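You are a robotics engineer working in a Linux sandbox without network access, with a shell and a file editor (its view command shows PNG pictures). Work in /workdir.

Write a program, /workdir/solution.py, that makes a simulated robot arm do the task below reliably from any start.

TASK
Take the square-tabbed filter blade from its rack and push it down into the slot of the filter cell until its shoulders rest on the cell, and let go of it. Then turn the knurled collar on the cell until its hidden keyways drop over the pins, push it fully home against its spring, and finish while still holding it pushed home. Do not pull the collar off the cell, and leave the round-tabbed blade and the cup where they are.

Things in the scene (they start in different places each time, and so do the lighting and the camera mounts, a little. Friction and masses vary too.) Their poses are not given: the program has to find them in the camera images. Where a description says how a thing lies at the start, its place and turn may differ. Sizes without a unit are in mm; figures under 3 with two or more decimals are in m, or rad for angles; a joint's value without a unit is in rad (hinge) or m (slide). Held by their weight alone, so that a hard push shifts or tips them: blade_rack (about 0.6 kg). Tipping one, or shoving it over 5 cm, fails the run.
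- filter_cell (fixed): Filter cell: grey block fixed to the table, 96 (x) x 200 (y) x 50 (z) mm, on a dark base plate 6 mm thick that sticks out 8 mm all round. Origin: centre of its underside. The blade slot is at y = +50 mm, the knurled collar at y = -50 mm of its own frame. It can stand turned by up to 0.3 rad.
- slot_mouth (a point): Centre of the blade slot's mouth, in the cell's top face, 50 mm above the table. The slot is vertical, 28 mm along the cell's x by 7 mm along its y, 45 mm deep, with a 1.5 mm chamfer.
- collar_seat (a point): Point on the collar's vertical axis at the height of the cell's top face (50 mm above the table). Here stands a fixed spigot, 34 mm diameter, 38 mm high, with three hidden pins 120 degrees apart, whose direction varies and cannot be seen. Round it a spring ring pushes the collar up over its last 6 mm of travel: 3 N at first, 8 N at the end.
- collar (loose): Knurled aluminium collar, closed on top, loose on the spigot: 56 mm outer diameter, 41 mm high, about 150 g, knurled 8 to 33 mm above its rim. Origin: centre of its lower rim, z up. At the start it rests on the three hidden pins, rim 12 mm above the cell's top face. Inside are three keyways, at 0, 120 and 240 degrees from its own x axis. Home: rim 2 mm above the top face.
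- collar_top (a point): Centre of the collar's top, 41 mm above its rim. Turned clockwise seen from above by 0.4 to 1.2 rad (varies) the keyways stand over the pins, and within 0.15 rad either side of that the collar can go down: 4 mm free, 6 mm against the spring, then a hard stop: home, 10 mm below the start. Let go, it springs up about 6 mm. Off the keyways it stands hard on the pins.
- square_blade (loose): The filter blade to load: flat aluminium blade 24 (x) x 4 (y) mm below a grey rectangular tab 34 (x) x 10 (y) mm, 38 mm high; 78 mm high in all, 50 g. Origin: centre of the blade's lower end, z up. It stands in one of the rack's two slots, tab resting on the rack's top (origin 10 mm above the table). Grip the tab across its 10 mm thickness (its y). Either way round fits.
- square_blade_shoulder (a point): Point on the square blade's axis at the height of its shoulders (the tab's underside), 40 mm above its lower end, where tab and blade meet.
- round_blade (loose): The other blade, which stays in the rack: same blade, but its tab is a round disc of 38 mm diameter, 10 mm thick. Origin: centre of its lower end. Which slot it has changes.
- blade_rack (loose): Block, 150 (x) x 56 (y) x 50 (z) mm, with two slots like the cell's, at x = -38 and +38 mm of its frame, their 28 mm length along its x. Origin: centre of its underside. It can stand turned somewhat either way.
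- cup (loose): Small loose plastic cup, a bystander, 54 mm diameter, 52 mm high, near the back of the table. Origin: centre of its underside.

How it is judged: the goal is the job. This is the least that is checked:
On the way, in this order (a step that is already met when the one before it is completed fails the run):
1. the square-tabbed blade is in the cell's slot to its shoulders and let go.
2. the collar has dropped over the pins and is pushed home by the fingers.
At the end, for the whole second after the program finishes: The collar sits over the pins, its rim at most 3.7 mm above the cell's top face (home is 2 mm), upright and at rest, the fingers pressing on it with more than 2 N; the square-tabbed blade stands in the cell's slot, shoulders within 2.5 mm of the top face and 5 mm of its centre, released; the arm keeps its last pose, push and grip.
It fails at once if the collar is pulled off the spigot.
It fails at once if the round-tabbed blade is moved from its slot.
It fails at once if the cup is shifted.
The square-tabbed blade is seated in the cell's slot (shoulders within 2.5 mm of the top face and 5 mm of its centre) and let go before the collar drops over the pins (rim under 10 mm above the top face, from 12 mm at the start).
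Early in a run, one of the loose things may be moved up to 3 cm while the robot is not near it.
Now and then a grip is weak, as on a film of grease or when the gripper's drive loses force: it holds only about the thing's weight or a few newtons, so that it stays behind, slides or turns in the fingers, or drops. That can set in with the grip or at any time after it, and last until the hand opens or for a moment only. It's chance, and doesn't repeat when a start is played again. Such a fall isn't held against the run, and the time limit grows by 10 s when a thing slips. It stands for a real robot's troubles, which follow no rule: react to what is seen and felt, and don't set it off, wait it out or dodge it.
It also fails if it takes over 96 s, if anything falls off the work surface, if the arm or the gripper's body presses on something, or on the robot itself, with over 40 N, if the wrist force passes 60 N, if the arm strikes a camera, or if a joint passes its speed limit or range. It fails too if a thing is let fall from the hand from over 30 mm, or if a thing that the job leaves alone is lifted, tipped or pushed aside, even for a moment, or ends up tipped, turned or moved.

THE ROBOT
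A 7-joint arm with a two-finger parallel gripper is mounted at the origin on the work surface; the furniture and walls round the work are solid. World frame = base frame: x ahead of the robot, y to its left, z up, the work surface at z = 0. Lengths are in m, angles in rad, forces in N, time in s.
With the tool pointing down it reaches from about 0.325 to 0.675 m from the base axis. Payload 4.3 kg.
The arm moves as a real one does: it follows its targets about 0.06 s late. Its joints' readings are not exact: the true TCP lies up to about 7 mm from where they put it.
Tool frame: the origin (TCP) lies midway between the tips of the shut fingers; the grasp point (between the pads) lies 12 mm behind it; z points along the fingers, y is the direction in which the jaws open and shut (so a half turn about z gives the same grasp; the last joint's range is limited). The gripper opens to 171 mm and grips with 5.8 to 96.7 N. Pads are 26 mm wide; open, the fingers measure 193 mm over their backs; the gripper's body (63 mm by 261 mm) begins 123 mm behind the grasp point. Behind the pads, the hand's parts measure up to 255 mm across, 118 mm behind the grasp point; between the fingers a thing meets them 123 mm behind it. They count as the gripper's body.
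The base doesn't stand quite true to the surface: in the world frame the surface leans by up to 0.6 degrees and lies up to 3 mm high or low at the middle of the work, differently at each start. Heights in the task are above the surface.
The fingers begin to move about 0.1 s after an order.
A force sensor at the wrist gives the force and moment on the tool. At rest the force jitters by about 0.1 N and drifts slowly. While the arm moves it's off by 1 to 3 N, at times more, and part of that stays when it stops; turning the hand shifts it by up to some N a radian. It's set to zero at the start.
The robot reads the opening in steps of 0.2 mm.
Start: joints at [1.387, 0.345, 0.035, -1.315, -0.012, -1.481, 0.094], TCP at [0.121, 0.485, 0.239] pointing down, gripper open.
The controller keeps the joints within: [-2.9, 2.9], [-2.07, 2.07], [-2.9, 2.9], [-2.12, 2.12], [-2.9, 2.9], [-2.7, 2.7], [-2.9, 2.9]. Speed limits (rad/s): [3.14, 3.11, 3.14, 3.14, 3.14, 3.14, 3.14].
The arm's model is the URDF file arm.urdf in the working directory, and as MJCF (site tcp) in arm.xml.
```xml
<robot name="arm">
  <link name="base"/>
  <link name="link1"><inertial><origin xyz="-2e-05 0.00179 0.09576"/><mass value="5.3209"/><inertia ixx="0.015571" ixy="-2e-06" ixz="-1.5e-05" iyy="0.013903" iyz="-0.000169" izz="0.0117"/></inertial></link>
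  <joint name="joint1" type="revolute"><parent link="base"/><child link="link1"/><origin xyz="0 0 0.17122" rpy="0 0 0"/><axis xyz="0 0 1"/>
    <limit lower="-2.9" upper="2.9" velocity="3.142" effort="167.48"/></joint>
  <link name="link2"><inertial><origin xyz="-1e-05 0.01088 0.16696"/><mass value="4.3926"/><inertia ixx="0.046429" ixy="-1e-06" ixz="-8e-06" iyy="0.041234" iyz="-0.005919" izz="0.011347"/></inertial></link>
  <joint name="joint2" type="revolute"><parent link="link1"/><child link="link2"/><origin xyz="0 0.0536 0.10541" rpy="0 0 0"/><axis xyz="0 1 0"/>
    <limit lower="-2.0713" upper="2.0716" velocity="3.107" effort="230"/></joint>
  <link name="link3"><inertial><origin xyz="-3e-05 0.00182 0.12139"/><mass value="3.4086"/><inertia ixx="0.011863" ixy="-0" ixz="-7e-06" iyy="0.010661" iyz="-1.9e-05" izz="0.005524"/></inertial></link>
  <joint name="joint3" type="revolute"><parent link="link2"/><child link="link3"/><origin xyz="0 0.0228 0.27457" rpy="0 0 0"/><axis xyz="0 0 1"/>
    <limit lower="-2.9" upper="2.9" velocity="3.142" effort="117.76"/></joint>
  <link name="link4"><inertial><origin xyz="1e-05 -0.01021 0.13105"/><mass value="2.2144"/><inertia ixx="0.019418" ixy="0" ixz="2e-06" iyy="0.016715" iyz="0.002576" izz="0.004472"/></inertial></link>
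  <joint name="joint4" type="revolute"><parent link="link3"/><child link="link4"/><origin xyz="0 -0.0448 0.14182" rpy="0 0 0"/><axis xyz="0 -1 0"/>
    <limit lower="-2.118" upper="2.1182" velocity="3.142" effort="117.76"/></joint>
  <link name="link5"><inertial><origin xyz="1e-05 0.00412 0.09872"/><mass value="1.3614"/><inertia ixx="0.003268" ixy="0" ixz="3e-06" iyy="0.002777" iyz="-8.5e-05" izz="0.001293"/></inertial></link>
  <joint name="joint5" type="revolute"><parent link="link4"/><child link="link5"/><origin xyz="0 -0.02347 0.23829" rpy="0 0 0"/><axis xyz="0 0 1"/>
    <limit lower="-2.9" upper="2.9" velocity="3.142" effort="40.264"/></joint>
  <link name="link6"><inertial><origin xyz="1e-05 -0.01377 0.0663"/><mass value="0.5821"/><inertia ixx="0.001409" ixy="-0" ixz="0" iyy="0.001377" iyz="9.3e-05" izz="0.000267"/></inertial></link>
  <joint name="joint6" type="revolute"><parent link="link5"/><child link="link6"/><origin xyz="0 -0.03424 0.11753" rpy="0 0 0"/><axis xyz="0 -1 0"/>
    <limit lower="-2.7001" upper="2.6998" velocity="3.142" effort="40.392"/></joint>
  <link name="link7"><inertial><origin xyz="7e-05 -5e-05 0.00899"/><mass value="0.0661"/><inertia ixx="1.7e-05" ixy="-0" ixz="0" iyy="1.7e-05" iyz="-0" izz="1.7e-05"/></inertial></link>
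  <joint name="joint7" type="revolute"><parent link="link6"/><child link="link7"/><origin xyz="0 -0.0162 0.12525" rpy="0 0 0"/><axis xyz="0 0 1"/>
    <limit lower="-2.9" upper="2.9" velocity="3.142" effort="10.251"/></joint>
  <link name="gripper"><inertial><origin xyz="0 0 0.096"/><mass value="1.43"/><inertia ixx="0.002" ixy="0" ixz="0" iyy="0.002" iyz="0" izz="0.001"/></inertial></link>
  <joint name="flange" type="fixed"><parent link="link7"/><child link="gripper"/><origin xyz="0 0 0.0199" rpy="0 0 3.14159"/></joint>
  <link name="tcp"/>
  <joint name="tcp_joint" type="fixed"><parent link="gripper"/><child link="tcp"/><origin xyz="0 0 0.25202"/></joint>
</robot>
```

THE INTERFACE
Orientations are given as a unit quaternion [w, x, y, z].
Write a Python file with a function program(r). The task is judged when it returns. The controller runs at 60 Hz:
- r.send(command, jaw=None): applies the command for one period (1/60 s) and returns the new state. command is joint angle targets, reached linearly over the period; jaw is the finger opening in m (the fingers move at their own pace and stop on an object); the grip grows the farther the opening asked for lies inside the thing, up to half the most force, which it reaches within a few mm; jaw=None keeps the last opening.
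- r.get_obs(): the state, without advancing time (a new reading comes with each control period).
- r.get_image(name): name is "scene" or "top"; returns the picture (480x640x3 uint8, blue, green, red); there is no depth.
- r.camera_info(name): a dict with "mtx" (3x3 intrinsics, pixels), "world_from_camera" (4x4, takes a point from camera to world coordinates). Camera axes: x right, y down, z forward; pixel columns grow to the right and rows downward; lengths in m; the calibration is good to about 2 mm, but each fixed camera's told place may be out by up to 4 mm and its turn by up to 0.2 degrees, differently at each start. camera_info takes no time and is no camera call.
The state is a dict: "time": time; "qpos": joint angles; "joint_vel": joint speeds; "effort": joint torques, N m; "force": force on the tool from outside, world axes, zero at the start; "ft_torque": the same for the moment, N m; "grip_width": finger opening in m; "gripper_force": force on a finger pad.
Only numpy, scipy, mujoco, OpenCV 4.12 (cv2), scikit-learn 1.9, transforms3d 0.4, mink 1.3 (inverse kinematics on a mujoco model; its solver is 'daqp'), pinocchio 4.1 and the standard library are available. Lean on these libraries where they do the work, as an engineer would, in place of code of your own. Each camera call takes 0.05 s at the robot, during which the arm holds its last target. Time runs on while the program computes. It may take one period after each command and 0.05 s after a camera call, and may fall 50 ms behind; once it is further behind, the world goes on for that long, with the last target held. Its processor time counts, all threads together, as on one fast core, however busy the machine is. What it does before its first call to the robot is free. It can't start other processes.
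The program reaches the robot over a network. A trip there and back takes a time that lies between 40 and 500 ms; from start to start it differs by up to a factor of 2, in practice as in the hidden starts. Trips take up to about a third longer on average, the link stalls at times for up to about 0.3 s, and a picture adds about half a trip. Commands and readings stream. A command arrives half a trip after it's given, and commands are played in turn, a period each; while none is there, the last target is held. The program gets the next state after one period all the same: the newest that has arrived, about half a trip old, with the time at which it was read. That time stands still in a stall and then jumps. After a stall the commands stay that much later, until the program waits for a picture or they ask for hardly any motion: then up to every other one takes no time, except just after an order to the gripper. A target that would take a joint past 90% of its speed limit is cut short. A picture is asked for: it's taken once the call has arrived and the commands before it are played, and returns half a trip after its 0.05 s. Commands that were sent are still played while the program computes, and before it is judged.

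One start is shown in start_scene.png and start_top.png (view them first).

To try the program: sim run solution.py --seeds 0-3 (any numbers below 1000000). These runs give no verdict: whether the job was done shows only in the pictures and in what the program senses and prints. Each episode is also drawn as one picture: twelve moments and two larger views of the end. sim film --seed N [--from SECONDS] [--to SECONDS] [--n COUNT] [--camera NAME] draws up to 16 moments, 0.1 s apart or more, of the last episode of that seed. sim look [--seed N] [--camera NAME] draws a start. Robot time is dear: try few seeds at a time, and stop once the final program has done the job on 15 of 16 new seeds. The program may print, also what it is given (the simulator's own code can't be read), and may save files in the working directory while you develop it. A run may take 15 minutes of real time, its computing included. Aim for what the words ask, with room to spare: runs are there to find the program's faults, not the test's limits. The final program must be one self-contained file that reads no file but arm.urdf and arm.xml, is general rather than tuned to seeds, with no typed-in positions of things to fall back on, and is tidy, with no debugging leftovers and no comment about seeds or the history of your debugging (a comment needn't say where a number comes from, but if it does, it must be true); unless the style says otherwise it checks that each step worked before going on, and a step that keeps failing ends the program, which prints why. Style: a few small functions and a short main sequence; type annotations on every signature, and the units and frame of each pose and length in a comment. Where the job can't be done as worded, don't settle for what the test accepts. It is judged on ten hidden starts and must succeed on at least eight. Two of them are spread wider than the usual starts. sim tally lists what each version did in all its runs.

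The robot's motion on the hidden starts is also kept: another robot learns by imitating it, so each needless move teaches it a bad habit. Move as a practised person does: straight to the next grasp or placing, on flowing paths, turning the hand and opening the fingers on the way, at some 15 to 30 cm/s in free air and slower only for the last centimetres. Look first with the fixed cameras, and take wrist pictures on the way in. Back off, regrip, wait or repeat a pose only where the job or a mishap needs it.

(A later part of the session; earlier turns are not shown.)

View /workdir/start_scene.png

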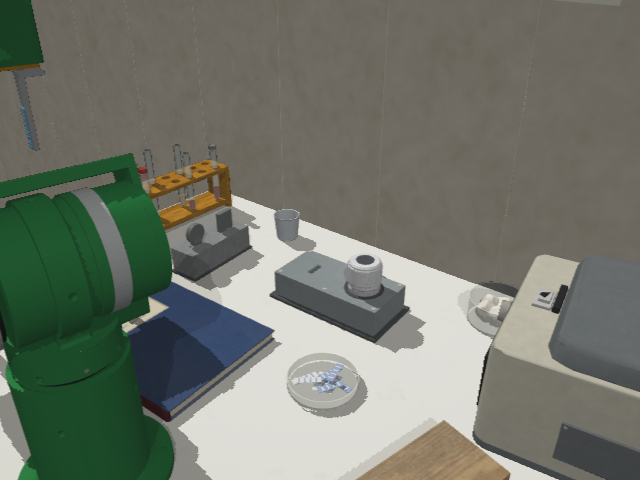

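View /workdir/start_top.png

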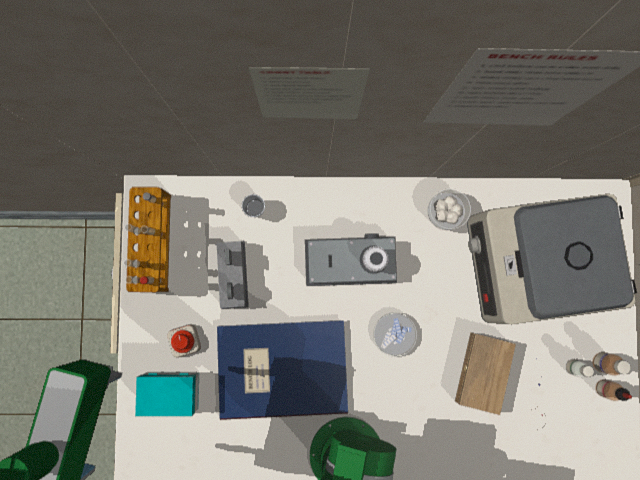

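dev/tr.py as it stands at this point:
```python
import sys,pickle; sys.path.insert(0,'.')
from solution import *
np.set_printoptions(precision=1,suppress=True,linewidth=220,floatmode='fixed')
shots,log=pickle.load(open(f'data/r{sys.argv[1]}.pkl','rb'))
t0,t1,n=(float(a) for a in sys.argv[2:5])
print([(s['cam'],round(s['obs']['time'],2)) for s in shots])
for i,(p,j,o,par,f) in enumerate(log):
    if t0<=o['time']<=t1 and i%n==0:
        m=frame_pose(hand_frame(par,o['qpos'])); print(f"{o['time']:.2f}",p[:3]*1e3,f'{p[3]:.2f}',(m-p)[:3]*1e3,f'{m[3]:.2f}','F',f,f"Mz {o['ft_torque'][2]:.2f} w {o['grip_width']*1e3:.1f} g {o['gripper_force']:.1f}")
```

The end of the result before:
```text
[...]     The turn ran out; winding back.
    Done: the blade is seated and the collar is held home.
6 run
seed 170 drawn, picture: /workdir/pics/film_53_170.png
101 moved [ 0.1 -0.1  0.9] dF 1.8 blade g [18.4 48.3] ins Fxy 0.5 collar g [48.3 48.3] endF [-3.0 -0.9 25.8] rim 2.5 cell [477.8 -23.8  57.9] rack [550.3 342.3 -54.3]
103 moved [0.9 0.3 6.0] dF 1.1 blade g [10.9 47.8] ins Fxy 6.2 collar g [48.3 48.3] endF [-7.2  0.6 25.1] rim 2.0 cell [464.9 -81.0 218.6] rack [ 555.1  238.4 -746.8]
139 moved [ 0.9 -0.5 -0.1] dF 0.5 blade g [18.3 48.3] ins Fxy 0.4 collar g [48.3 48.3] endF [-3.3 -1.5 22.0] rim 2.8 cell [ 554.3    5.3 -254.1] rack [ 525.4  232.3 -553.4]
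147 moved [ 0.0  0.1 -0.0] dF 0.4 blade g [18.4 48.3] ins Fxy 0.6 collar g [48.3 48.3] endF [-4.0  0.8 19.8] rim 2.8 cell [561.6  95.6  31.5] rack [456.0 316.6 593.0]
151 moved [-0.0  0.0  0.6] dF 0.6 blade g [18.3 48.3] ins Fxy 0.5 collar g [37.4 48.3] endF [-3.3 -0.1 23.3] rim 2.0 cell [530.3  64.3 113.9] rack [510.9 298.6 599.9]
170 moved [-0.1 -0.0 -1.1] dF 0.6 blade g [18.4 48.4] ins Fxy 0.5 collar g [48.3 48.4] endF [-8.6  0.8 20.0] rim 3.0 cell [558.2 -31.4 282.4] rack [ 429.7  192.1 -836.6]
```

```bash
cd /workdir; python dev/tr.py 103 9.5 18 9; python dev/tr.py 151 14 29 10; python dev/tr.py 101 4.5 7.5 4
```

View /workdir/pics/film_53_103.png

```text
[('top', 0.24), ('scene', 0.6), ('top', 4.17), ('scene', 4.57), ('top', 10.12), ('scene', 10.48), ('scene', 22.57)]
9.55 [453.7 -32.4 145.4] 0.22 [1.0 0.7 1.6] 0.22 F [ 2.0 -0.1 -0.8] Mz -0.08 w 9.9 g 10.9
9.69 [453.7 -32.4 145.4] 0.22 [1.1 0.2 1.2] 0.22 F [ 1.9 -0.1 -0.8] Mz -0.09 w 9.9 g 10.9
10.78 [453.7 -32.4 145.3] 0.22 [ 1.1 -0.5  0.7] 0.22 F [ 0.1 -0.1  0.0] Mz -0.10 w 9.9 g 10.9
10.93 [453.8 -32.3 141.5] 0.22 [ 1.0 -0.5  4.5] 0.22 F [ 0.0 -0.3  0.2] Mz -0.11 w 9.9 g 10.9
11.05 [453.9 -32.2 129.6] 0.22 [ 0.6 -0.3 16.0] 0.22 F [-0.1 -0.1  0.3] Mz -0.09 w 9.9 g 10.9
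11.22 [454.0 -32.2 117.9] 0.22 [ 1.1 -0.0 22.0] 0.22 F [0.3 0.0 0.9] Mz -0.09 w 9.9 g 10.9
11.38 [454.1 -32.2 112.9] 0.22 [ 0.9 -0.3 12.8] 0.22 F [0.2 0.1 0.0] Mz -0.10 w 9.9 g 10.9
11.53 [454.1 -32.2 112.4] 0.22 [ 0.5 -0.6  2.6] 0.22 F [ 0.2 -0.1 -0.7] Mz -0.10 w 9.9 g 10.9
11.67 [454.1 -32.2 110.8] 0.22 [ 0.5 -0.6  1.3] 0.22 F [ 0.2 -0.1 -0.4] Mz -0.09 w 9.9 g 10.9
11.82 [454.1 -32.2 110.2] 0.22 [0.9 0.1 2.0] 0.22 F [ 0.1 -0.2  0.3] Mz -0.08 w 9.9 g 10.9
11.97 [454.1 -32.2 109.8] 0.22 [ 1.0 -0.4  1.3] 0.22 F [ 0.0 -0.4  0.0] Mz -0.10 w 9.9 g 10.9
12.12 [454.1 -32.2 109.0] 0.22 [ 0.9 -0.4  1.6] 0.22 F [ 0.1 -0.5 -0.0] Mz -0.09 w 9.9 g 10.9
12.26 [454.1 -32.2 108.5] 0.22 [ 1.1 -0.3  1.6] 0.22 F [ 0.3 -0.1  1.5] Mz -0.11 w 9.9 g 10.9
12.43 [454.1 -32.2 107.7] 0.22 [ 0.9 -0.3  1.3] 0.22 F [0.1 0.0 1.6] Mz -0.07 w 9.9 g 10.9
12.57 [454.1 -32.2 107.0] 0.22 [ 0.9 -0.3  1.6] 0.22 F [ 0.2 -0.0  1.7] Mz -0.10 w 9.9 g 10.9
12.72 [454.1 -32.2 106.3] 0.22 [ 0.6 -0.4  1.3] 0.22 F [ 0.1 -0.3  1.5] Mz -0.12 w 9.9 g 10.9
12.87 [454.1 -32.2 104.3] 0.22 [ 0.6 -0.4  2.6] 0.22 F [ 0.2 -0.4  1.5] Mz -0.13 w 9.9 g 10.9
13.03 [454.1 -32.2  96.0] 0.22 [ 0.6 -0.3 10.0] 0.22 F [ 0.2 -0.3  1.4] Mz -0.09 w 9.9 g 10.9
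13.18 [454.1 -32.2  89.0] 0.22 [ 1.1  0.5 13.3] 0.22 F [-1.3  0.7  5.1] Mz -0.09 w 9.9 g 18.5
13.32 [454.1 -32.2  88.9] 0.22 [0.7 0.3 4.1] 0.22 F [-0.0  0.6  0.5] Mz 0.17 w 9.9 g 18.3
13.47 [454.1 -32.2  87.2] 0.22 [ 0.3 -0.2  0.4] 0.22 F [-0.5  2.2 -0.1] Mz -0.24 w 11.0 g 0.0
13.62 [454.1 -32.2  78.8] 0.22 [ 0.3 -0.2  8.8] 0.22 F [ 0.0 -0.3  0.8] Mz -0.06 w 29.4 g 0.0
13.78 [454.1 -32.2  73.3] 0.22 [ 2.2 -0.8 14.3] 0.22 F [ 0.1 -0.5  1.1] Mz -0.08 w 35.7 g 0.0
13.93 [454.1 -32.2  73.0] 0.22 [ 2.6 -2.4  6.0] 0.22 F [0.0 0.0 0.0] Mz -0.10 w 36.0 g 0.0
14.07 [454.1 -32.2  73.0] 0.22 [ 1.4 -3.5  0.4] 0.22 F [0.0 0.0 0.0] Mz -0.11 w 36.0 g 0.0
14.22 [454.1 -32.2  73.0] 0.22 [ 1.1 -2.2  0.3] 0.22 F [0.0 0.0 0.0] Mz -0.12 w 33.1 g 0.0
14.32 [454.1 -32.2  73.0] 0.22 [ 0.9 -1.8  0.2] 0.22 F [0.0 0.0 0.0] Mz -0.09 w 22.1 g 0.0
14.52 [454.1 -32.1  71.9] 0.22 [0.4 0.2 1.2] 0.22 F [-0.1  0.0 -0.6] Mz -0.09 w 9.7 g 47.8
14.68 [454.1 -32.1  71.2] 0.22 [0.4 0.2 1.9] 0.22 F [ 0.1 -0.5 -0.6] Mz -0.10 w 9.7 g 47.8
14.82 [454.1 -32.1  70.9] 0.22 [1.3 1.1 1.9] 0.22 F [ 0.2 -0.3 -0.5] Mz -0.10 w 9.7 g 47.8
14.97 [454.1 -32.1  70.8] 0.22 [1.7 1.2 1.8] 0.22 F [-8.4  2.3 22.0] Mz 0.50 w 9.7 g 48.1
15.12 [454.1 -32.1  71.1] 0.22 [1.7 1.2 1.5] 0.22 F [-10.7   1.9  25.3] Mz 0.57 w 9.7 g 48.2
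15.28 [454.1 -32.1  78.8] 0.22 [ 1.6  1.1 -6.5] 0.22 F [-5.7  0.9 12.5] Mz -0.09 w 12.0 g 0.0
15.43 [454.1 -32.1  99.4] 0.22 [  1.2   1.0 -27.8] 0.22 F [-0.1 -0.3 -0.0] Mz -0.08 w 30.3 g 0.0
15.57 [454.1 -32.5 122.4] 0.22 [ -2.4  -1.9 -48.0] 0.21 F [-0.5 -0.1 -1.0] Mz -0.13 w 51.0 g 0.0
15.71 [455.1 -36.8 134.4] 0.24 [ -3.8   3.6 -43.2] 0.21 F [-0.5 -0.5 -0.6] Mz -0.10 w 69.4 g 0.0
15.88 [456.2 -41.8 138.0] 0.26 [ -2.5   8.9 -18.0] 0.22 F [-0.1 -0.1 -0.4] Mz -0.11 w 81.6 g 0.0
16.03 [460.4 -60.6 140.5] 0.34 [-5.2 26.0 -7.2] 0.24 F [0.2 0.2 0.8] Mz -0.08 w 82.0 g 0.0
16.15 [466.6 -88.8 140.4] 0.47 [-10.3  49.4  -4.3] 0.26 F [-0.0  0.1 -0.1] Mz -0.06 w 82.0 g 0.0
16.32 [ 472.6 -115.5  139.3] 0.59 [-14.8  60.9   2.0] 0.34 F [-2.0  2.7 -1.0] Mz -0.09 w 82.0 g 0.0
16.47 [ 475.5 -128.7  131.3] 0.65 [-8.8 45.6 10.3] 0.46 F [ 0.6 -0.5  0.9] Mz -0.08 w 82.0 g 0.0
16.62 [ 475.7 -129.8  117.2] 0.65 [-2.9 17.0 21.4] 0.58 F [ 1.1 -0.6  0.5] Mz -0.06 w 82.0 g 0.0
16.77 [ 475.7 -129.8  102.7] 0.65 [ 0.4  3.9 26.7] 0.64 F [ 2.5 -0.1  0.3] Mz -0.03 w 82.0 g 0.0
16.92 [ 475.7 -129.8   91.1] 0.65 [ 0.7  2.0 28.4] 0.65 F [0.7 0.2 0.0] Mz -0.05 w 82.0 g 0.0
17.07 [ 475.7 -129.8   88.0] 0.65 [ 0.4  0.7 16.5] 0.65 F [ 0.5  0.3 -0.1] Mz -0.04 w 82.0 g 0.0
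17.22 [ 475.7 -129.8   88.0] 0.65 [-0.2  0.5  4.0] 0.65 F [0.0 0.0 0.0] Mz -0.04 w 82.0 g 0.0
17.38 [ 475.7 -129.8   88.0] 0.65 [-0.3  0.3 -0.3] 0.65 F [0.0 0.0 0.0] Mz -0.05 w 82.0 g 0.0
17.50 [ 475.7 -129.8   88.0] 0.65 [-0.2  0.1 -0.3] 0.65 F [0.0 0.0 0.0] Mz -0.05 w 79.0 g 0.0
17.68 [ 475.7 -129.8   88.0] 0.65 [-0.2  0.1 -0.3] 0.65 F [0.0 0.0 0.0] Mz -0.06 w 55.9 g 16.9
17.82 [ 475.7 -129.8   86.5] 0.65 [-0.1  0.1  1.2] 0.65 F [-0.0  0.0 -0.1] Mz -0.02 w 55.5 g 48.3
17.97 [ 475.7 -129.8   85.9] 0.65 [-0.2  0.1  1.8] 0.65 F [-0.1  0.2 -0.2] Mz -0.04 w 55.5 g 48.3
[('top', 0.25), ('scene', 0.57), ('top', 3.74), ('scene', 4.08), ('top', 8.57), ('scene', 8.91), ('scene', 28.51)]
14.05 [536.0  14.6 120.5] 0.65 [-5.9 46.2 16.9] 0.41 F [ 0.5  0.5 -0.3] Mz 0.00 w 82.0 g 0.0
14.20 [536.0  14.6 104.3] 0.65 [-2.2 17.9 35.4] 0.55 F [ 0.2 -0.3  0.5] Mz 0.01 w 82.0 g 0.0
14.36 [536.0  14.6  91.1] 0.65 [ 0.0  0.7 46.1] 0.64 F [-0.5 -0.6  0.6] Mz 0.01 w 82.0 g 0.0
14.53 [536.0  14.6  88.0] 0.65 [ 1.1 -0.2 31.3] 0.65 F [-0.6  0.2  0.6] Mz -0.00 w 82.0 g 0.0
14.70 [536.0  14.6  88.0] 0.65 [ 0.1  0.2 12.6] 0.65 F [0.0 0.0 0.0] Mz -0.02 w 82.0 g 0.0
14.88 [536.0  14.6  88.0] 0.65 [-0.5  0.4  0.5] 0.65 F [0.0 0.0 0.0] Mz -0.00 w 82.0 g 0.0
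15.04 [536.0  14.6  88.0] 0.65 [-0.2  0.5 -0.5] 0.65 F [0.0 0.0 0.0] Mz -0.00 w 82.0 g 0.0
15.21 [536.0  14.6  88.0] 0.65 [-0.2  0.2 -0.5] 0.65 F [0.0 0.0 0.0] Mz -0.00 w 64.9 g 0.0
15.38 [536.0  14.6  86.8] 0.65 [-0.1  0.0  0.7] 0.65 F [-0.3  0.2 -0.5] Mz -0.01 w 55.5 g 48.3
15.55 [536.0  14.6  85.7] 0.65 [-0.1  0.0  1.8] 0.65 F [-0.1  0.1 -0.5] Mz 0.00 w 55.5 g 48.3
15.71 [536.0  14.6  85.4] 0.65 [ 0.2 -0.0  2.0] 0.65 F [-0.5  0.2  1.3] Mz -0.01 w 55.5 g 48.3
15.88 [536.0  14.6  85.1] 0.65 [0.5 0.2 1.8] 0.65 F [-1.2 -0.4  4.7] Mz -0.01 w 55.5 g 48.4
16.05 [536.0  14.6  84.7] 0.65 [0.7 0.3 1.7] 0.65 F [-0.8 -0.2  5.1] Mz 0.01 w 55.5 g 48.4
16.22 [536.0  14.6  84.0] 0.65 [0.8 0.4 1.4] 0.65 F [ 0.1 -0.1  4.7] Mz 0.01 w 55.5 g 48.3
16.38 [536.0  14.6  83.2] 0.65 [0.6 0.4 1.4] 0.65 F [ 1.1 -0.7  4.9] Mz 0.01 w 55.5 g 48.4
16.54 [536.0  14.6  82.2] 0.65 [0.3 0.1 1.4] 0.65 F [1.1 0.3 4.8] Mz -0.00 w 55.5 g 48.4
16.68 [536.0  14.6  81.4] 0.65 [ 0.1 -0.1  1.5] 0.65 F [ 1.0 -0.2  5.0] Mz 0.00 w 55.5 g 48.3
16.88 [536.0  14.6  80.4] 0.65 [-0.1 -0.2  1.3] 0.65 F [ 0.7 -0.4  4.8] Mz 0.02 w 55.5 g 48.4
17.03 [536.0  14.6  79.5] 0.65 [-0.0 -0.2  1.4] 0.65 F [ 0.5 -0.7  5.0] Mz 0.01 w 55.5 g 48.4
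17.21 [536.0  14.6  78.6] 0.65 [-0.0 -0.1  1.3] 0.65 F [ 0.5 -0.9  4.7] Mz -0.00 w 55.5 g 48.3
17.38 [536.0  14.6  77.6] 0.65 [ 0.0 -0.1  1.4] 0.65 F [ 0.6 -1.2  4.7] Mz 0.01 w 55.5 g 48.4
17.55 [536.0  14.6  76.7] 0.65 [ 0.0 -0.1  1.3] 0.65 F [ 0.9 -1.1  4.9] Mz 0.01 w 55.5 g 48.3
17.71 [536.0  14.6  75.8] 0.65 [ 0.0 -0.1  1.4] 0.65 F [ 1.0 -0.8  4.9] Mz -0.01 w 55.5 g 48.4
17.80 [536.0  14.6  74.9] 0.65 [ 0.0 -0.1  1.7] 0.65 F [ 0.8 -0.8  4.7] Mz -0.01 w 55.5 g 48.4
18.04 [536.0  14.6  74.0] 0.65 [-0.0 -0.0  1.5] 0.65 F [ 1.0 -0.7  4.9] Mz 0.01 w 55.5 g 48.3
18.21 [536.0  14.6  73.5] 0.65 [-0.0  0.0  1.3] 0.65 F [ 1.0 -0.8  5.0] Mz 0.01 w 55.5 g 48.3
18.36 [536.0  14.6  73.5] 0.65 [-0.0  0.0  0.3] 0.65 F [ 0.8 -1.1  5.0] Mz 0.00 w 55.5 g 48.4
18.55 [536.0  14.6  76.5] 0.65 [-0.2  0.1 -3.2] 0.65 F [ 0.5 -0.9  4.0] Mz -0.01 w 57.1 g 0.0
18.71 [536.0  14.6  85.6] 0.65 [ -0.7   0.0 -12.9] 0.65 F [-0.3 -0.0 -0.1] Mz -0.01 w 67.3 g 0.0
18.86 [536.0  14.6  88.0] 0.65 [ -2.2  -0.2 -15.0] 0.65 F [ 0.0  0.4 -0.7] Mz -0.01 w 68.0 g 0.0
19.05 [536.0  14.6  88.0] 0.65 [-1.2 -0.4 -3.7] 0.65 F [0.0 0.0 0.0] Mz 0.00 w 68.0 g 0.0
19.22 [536.0  14.6  88.0] 0.65 [-0.4 -0.3 -0.9] 0.65 F [0.0 0.0 0.0] Mz -0.02 w 67.5 g 0.0
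19.38 [536.0  14.6  88.0] 0.65 [-0.3 -0.3 -0.7] 0.65 F [ 0.5 -0.6 -0.5] Mz -0.01 w 55.5 g 48.3
19.54 [536.0  14.6  86.0] 0.65 [-0.3 -0.3  1.6] 0.65 F [-0.2 -0.2 -1.6] Mz -0.00 w 55.5 g 44.7
19.70 [536.0  14.6  85.5] 0.65 [-0.2 -0.3  2.2] 0.65 F [-0.0  0.0 -1.8] Mz 0.00 w 55.7 g 37.5
19.88 [536.0  14.6  85.2] 0.65 [-0.2 -0.3  2.5] 0.65 F [-0.1 -0.0 -1.7] Mz 0.01 w 55.7 g 37.4
20.04 [536.0  14.6  84.9] 0.65 [ 0.4 -0.2  2.8] 0.65 F [-3.5  0.7 -1.5] Mz 0.02 w 55.7 g 37.4
20.22 [535.9  14.6  84.5] 0.65 [0.8 0.1 2.7] 0.65 F [-4.4  2.0  2.7] Mz 0.02 w 55.7 g 37.4
20.38 [535.9  14.6  84.2] 0.65 [1.1 0.2 2.6] 0.65 F [-3.9  3.0  3.8] Mz 0.01 w 55.7 g 37.4
20.54 [535.9  14.6  83.9] 0.65 [1.2 0.2 1.6] 0.65 F [-1.9  2.3  3.9] Mz 0.01 w 55.7 g 37.4
20.70 [535.9  14.6  83.2] 0.65 [1.1 0.2 1.4] 0.65 F [-0.2  0.4  4.1] Mz 0.02 w 55.7 g 37.4
20.87 [535.9  14.6  82.4] 0.65 [0.7 0.1 1.4] 0.65 F [ 0.6 -0.3  4.0] Mz 0.01 w 55.7 g 37.4
21.04 [535.9  14.6  81.4] 0.65 [0.2 0.1 1.4] 0.65 F [ 0.7 -0.4  3.9] Mz 0.01 w 55.7 g 37.4
21.21 [535.9  14.6  80.5] 0.65 [0.0 0.1 1.3] 0.65 F [ 0.4 -0.1  4.0] Mz 0.01 w 55.7 g 37.4
21.38 [535.9  14.6  79.5] 0.65 [-0.0  0.1  1.3] 0.65 F [ 0.4 -0.3  4.1] Mz 0.01 w 55.7 g 37.4
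21.53 [535.9  14.6  78.6] 0.65 [-0.0  0.1  1.4] 0.65 F [ 0.1 -0.4  4.0] Mz 0.01 w 55.7 g 37.4
21.71 [535.9  14.6  77.6] 0.65 [-0.0  0.2  1.4] 0.65 F [ 0.6 -0.5  4.4] Mz 0.01 w 55.7 g 37.4
21.87 [535.9  14.6  76.7] 0.65 [-0.0  0.2  1.4] 0.65 F [ 0.3 -0.8  4.3] Mz 0.02 w 55.7 g 37.4
22.04 [535.9  14.6  75.7] 0.65 [-0.0  0.2  1.3] 0.65 F [ 0.4 -0.7  4.1] Mz 0.03 w 55.7 g 37.4
22.21 [535.9  14.6  74.8] 0.65 [-0.1  0.1  1.3] 0.65 F [-0.0  0.2  4.3] Mz 0.01 w 55.7 g 37.4
22.38 [535.9  14.6  73.8] 0.65 [-0.2  0.1  1.3] 0.65 F [-0.4  0.3  4.5] Mz 0.01 w 55.7 g 37.4
22.54 [535.9  14.6  73.6] 0.65 [-0.2  0.1  0.6] 0.65 F [-0.5  0.5  4.4] Mz 0.02 w 55.7 g 37.4
22.70 [535.9  14.6  74.4] 0.65 [-0.2  0.0 -1.0] 0.65 F [-0.7  0.9  4.4] Mz 0.01 w 55.7 g 37.4
22.83 [535.9  14.6  82.3] 0.65 [-0.5  0.0 -9.2] 0.65 F [-0.0 -0.2  0.5] Mz -0.01 w 65.9 g 0.0
23.04 [536.0  14.6  87.8] 0.65 [ -1.5  -0.1 -14.6] 0.65 F [0.6 0.0 0.5] Mz -0.01 w 68.0 g 0.0
23.21 [536.0  14.6  88.0] 0.65 [-1.6 -0.4 -5.4] 0.65 F [0.0 0.0 0.0] Mz -0.00 w 68.0 g 0.0
23.38 [536.0  14.6  88.0] 0.65 [-0.3 -0.4 -0.9] 0.65 F [0.0 0.0 0.0] Mz -0.01 w 68.0 g 0.0
23.54 [536.0  14.6  88.0] 0.65 [-0.3 -0.4 -0.6] 0.65 F [ 0.8 -0.9 -0.7] Mz 0.01 w 55.5 g 48.4
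23.72 [536.0  14.6  86.0] 0.65 [-0.3 -0.4  1.5] 0.65 F [-0.2 -0.0 -1.9] Mz 0.01 w 55.5 g 48.3
23.88 [536.0  14.6  85.5] 0.65 [-0.2 -0.4  2.0] 0.65 F [-0.1  0.2 -1.9] Mz 0.00 w 55.5 g 48.4
24.04 [536.0  14.6  85.2] 0.65 [-0.2 -0.4  2.4] 0.65 F [-0.1  0.3 -1.9] Mz -0.01 w 55.5 g 48.3
24.21 [536.0  14.6  84.9] 0.65 [ 0.5 -0.2  2.7] 0.65 F [-2.1  1.3 -1.7] Mz 0.01 w 55.5 g 48.3
24.38 [535.9  14.6  84.5] 0.65 [ 0.6 -0.1  2.8] 0.65 F [-4.8  2.9  2.9] Mz 0.00 w 55.5 g 48.3
24.54 [535.9  14.6  84.2] 0.65 [ 0.7 -0.2  3.1] 0.65 F [-6.0  3.3  6.0] Mz -0.01 w 55.5 g 48.3
24.71 [535.8  14.7  83.9] 0.65 [ 0.7 -0.2  3.4] 0.65 F [-6.7  3.6 10.3] Mz -0.01 w 55.5 g 48.3
24.87 [535.8  14.7  83.6] 0.65 [ 0.8 -0.2  3.6] 0.65 F [-7.5  3.7 14.4] Mz -0.01 w 55.5 g 48.3
25.04 [535.7  14.7  83.6] 0.60 [ 0.9 -0.2  3.6] 0.65 F [-8.4  3.9 18.3] Mz -0.00 w 55.5 g 48.3
25.21 [535.6  14.7  83.6] 0.49 [ 1.0 -0.2  3.6] 0.62 F [-8.1  3.1 19.8] Mz 0.10 w 55.5 g 48.3
25.38 [535.5  14.7  83.6] 0.39 [ 1.2 -0.2  3.6] 0.53 F [-8.2  2.5 19.8] Mz 0.11 w 55.5 g 48.3
25.54 [535.4  14.7  83.6] 0.30 [ 1.4 -0.2  3.6] 0.44 F [-7.7  2.4 20.6] Mz 0.10 w 55.5 g 48.3
25.72 [535.4  14.7  83.6] 0.20 [ 1.7 -0.2  3.5] 0.33 F [-6.7  2.3 21.3] Mz 0.09 w 55.5 g 48.3
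25.88 [535.3  14.7  83.6] 0.10 [ 1.8 -0.3  3.4] 0.23 F [-5.9 -0.6 19.5] Mz 0.09 w 55.5 g 48.3
26.04 [535.3  14.7  83.6] -0.00 [ 1.8 -0.3  3.1] 0.14 F [-3.8 -3.2 13.3] Mz 0.05 w 55.5 g 48.4
26.18 [535.3  14.7  83.5] -0.08 [ 1.7 -0.2  2.6] 0.05 F [-1.0 -0.9  0.1] Mz -0.01 w 55.5 g 48.3
26.38 [535.3  14.7  83.2] -0.08 [ 1.7 -0.2  2.8] -0.06 F [-0.7 -0.5 -2.0] Mz -0.00 w 55.5 g 48.4
26.54 [535.3  14.7  82.8] -0.08 [ 1.6 -0.2  2.6] -0.08 F [ 0.1 -0.5 -1.3] Mz 0.01 w 55.5 g 48.3
26.71 [535.3  14.7  82.5] -0.08 [ 0.8 -0.2  1.4] -0.08 F [ 0.5 -0.5 -1.7] Mz -0.01 w 55.5 g 48.4
26.88 [535.3  14.7  81.6] -0.08 [ 0.5 -0.3  1.6] -0.08 F [ 0.5 -0.4  1.2] Mz 0.00 w 55.5 g 48.4
27.04 [535.3  14.7  81.0] -0.08 [ 0.5 -0.3  1.3] -0.08 F [ 0.8 -0.5  1.9] Mz 0.03 w 55.5 g 48.3
27.21 [535.3  14.7  80.0] -0.08 [ 0.5 -0.2  1.5] -0.08 F [ 1.4 -0.5  2.5] Mz 0.01 w 55.5 g 48.3
27.37 [535.3  14.7  79.3] -0.08 [ 0.4 -0.2  1.4] -0.08 F [ 1.7 -0.6  3.0] Mz 0.01 w 55.5 g 48.3
27.54 [535.3  14.7  78.4] -0.08 [ 0.3 -0.2  1.4] -0.08 F [ 1.7 -0.4  3.8] Mz 0.00 w 55.5 g 48.3
27.72 [535.3  14.7  77.5] -0.08 [ 0.3 -0.2  1.3] -0.08 F [ 1.8 -0.7  4.5] Mz 0.01 w 55.5 g 48.3
27.88 [535.3  14.7  76.6] -0.08 [ 0.2 -0.2  1.4] -0.08 F [ 2.0 -0.6  5.0] Mz 0.00 w 55.5 g 48.3
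28.03 [535.3  14.7  75.8] -0.08 [ 0.2 -0.2  1.5] -0.08 F [ 1.2 -0.9  8.0] Mz -0.00 w 55.5 g 48.3
28.54 [535.3  14.7  75.4] -0.08 [ 0.3 -0.2  1.9] -0.08 F [-1.7 -0.6 18.5] Mz 0.01 w 55.5 g 48.3
[('top', 0.3), ('scene', 0.79), ('top', 4.47), ('scene', 4.92), ('top', 10.01), ('scene', 10.41), ('scene', 22.26)]
5.15 [592.0 341.7 120.0] -0.05 [ 0.1 -3.5 -0.0] -0.06 F [ 4.1 -1.1  0.1] Mz 0.03 w 36.0 g 0.0
5.22 [591.9 341.7 120.0] -0.05 [ 0.1 -3.5 -0.0] -0.06 F [ 4.1 -1.0  0.2] Mz 0.04 w 36.0 g 0.0
5.29 [591.8 341.6 119.5] -0.05 [ 0.3 -3.5  0.4] -0.06 F [ 4.2 -1.2  0.1] Mz 0.04 w 36.0 g 0.0
5.37 [591.2 341.3 117.9] -0.05 [ 0.8 -3.2  2.1] -0.06 F [ 4.3 -1.2  0.2] Mz 0.04 w 36.0 g 0.0
5.43 [590.2 340.8 114.5] -0.05 [ 1.8 -2.7  5.4] -0.06 F [ 4.2 -1.1  0.3] Mz 0.04 w 36.0 g 0.0
5.50 [589.2 340.3 109.5] -0.05 [ 3.1 -2.0 10.5] -0.06 F [ 4.1 -1.2  0.1] Mz 0.04 w 36.0 g 0.0
5.55 [588.5 340.0 103.5] -0.05 [ 4.2 -1.4 16.5] -0.06 F [ 4.2 -1.4 -0.1] Mz 0.04 w 36.0 g 0.0
5.63 [588.2 339.9  97.2] -0.05 [ 4.8 -1.0 21.6] -0.06 F [ 4.3 -1.2  0.4] Mz 0.05 w 36.0 g 0.0
5.70 [588.2 339.9  90.8] -0.05 [ 4.1 -1.4 24.6] -0.06 F [ 4.4 -0.7  0.9] Mz 0.05 w 36.0 g 0.0
5.77 [588.2 339.9  84.4] -0.05 [ 2.6 -2.1 25.3] -0.06 F [ 4.6 -0.5  0.5] Mz 0.04 w 36.0 g 0.0
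5.82 [588.2 339.9  78.5] -0.05 [ 1.4 -2.5 26.8] -0.06 F [ 4.5 -1.0  0.1] Mz 0.04 w 36.0 g 0.0
5.91 [588.2 339.9  73.9] -0.05 [ 0.2 -2.3 23.9] -0.05 F [ 4.3 -1.1 -0.1] Mz 0.05 w 36.0 g 0.0
5.97 [588.2 339.9  71.2] -0.05 [ 0.3 -1.8 22.6] -0.05 F [ 3.7 -1.4 -0.0] Mz 0.03 w 36.0 g 0.0
6.04 [588.2 339.9  70.2] -0.05 [ 0.9 -0.9 19.4] -0.05 F [ 3.8 -1.1  0.0] Mz 0.03 w 36.0 g 0.0
6.11 [588.2 339.9  70.0] -0.05 [ 1.5 -0.3 15.2] -0.05 F [ 3.9 -0.9  0.8] Mz 0.04 w 36.0 g 0.0
6.16 [588.2 339.9  70.0] -0.05 [ 1.4 -0.0 11.2] -0.05 F [0.0 0.0 0.0] Mz 0.04 w 36.0 g 0.0
6.23 [588.2 339.9  70.0] -0.05 [0.7 0.1 5.4] -0.05 F [0.0 0.0 0.0] Mz 0.02 w 36.0 g 0.0
6.29 [588.2 339.9  70.0] -0.05 [0.3 0.0 2.3] -0.05 F [0.0 0.0 0.0] Mz 0.04 w 36.0 g 0.0
6.36 [588.2 339.9  70.0] -0.05 [0.1 0.0 0.8] -0.05 F [0.0 0.0 0.0] Mz 0.04 w 36.0 g 0.0
6.41 [588.2 339.9  70.0] -0.05 [0.1 0.0 0.5] -0.05 F [0.0 0.0 0.0] Mz 0.06 w 36.0 g 0.0
6.51 [588.2 339.9  70.0] -0.05 [0.1 0.0 0.4] -0.05 F [0.0 0.0 0.0] Mz 0.05 w 33.8 g 0.0
6.58 [588.2 339.9  70.0] -0.05 [0.0 0.0 0.3] -0.05 F [0.0 0.0 0.0] Mz 0.05 w 26.4 g 0.0
6.63 [588.2 339.9  70.0] -0.05 [-0.0  0.0  0.3] -0.05 F [0.0 0.0 0.0] Mz 0.05 w 18.8 g 0.0
6.70 [588.2 339.9  70.0] -0.05 [-0.1  0.0  0.1] -0.05 F [-0.0  0.1 -0.0] Mz 0.03 w 9.9 g 11.5
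6.77 [588.2 339.9  70.0] -0.05 [-0.0  0.0  0.1] -0.05 F [-0.1  0.2  1.2] Mz 0.05 w 9.7 g 48.3
6.83 [588.2 339.9  70.3] -0.05 [-0.0  0.0 -0.2] -0.05 F [-0.1  0.1  1.6] Mz 0.04 w 9.7 g 48.3
6.90 [588.2 339.9  72.0] -0.05 [-0.0  0.0 -1.9] -0.05 F [-0.2  0.2  1.4] Mz 0.03 w 9.7 g 48.3
6.97 [588.2 339.9  76.5] -0.05 [-0.0  0.0 -6.4] -0.05 F [-0.1  0.0  1.5] Mz 0.03 w 9.7 g 48.3
7.02 [588.2 339.9  84.0] -0.05 [ -0.0   0.0 -13.9] -0.05 F [-0.0 -0.0  1.5] Mz 0.04 w 9.7 g 48.3
7.09 [588.2 339.9  93.7] -0.05 [ -0.0   0.0 -23.6] -0.05 F [-0.0  0.1  1.6] Mz 0.04 w 9.7 g 48.3
7.17 [588.2 339.9 104.2] -0.05 [ -0.0   0.0 -34.0] -0.05 F [-0.1  0.1  1.6] Mz 0.04 w 9.7 g 48.3
7.23 [588.2 339.9 114.7] -0.05 [ -0.3  -0.1 -44.2] -0.05 F [ 0.3  0.3 -0.3] Mz 0.04 w 9.7 g 48.3
7.30 [588.2 339.9 125.2] -0.05 [ -1.6  -0.9 -51.7] -0.05 F [-0.2  0.3 -1.5] Mz 0.05 w 9.7 g 48.3
7.37 [588.2 339.8 135.7] -0.05 [ -1.7  -1.2 -54.8] -0.05 F [-0.2  0.1 -2.4] Mz 0.05 w 9.7 g 48.3
7.43 [587.9 339.0 145.7] -0.05 [ -0.9  -0.4 -54.2] -0.05 F [-0.8 -0.0 -1.6] Mz 0.02 w 9.7 g 48.3
```

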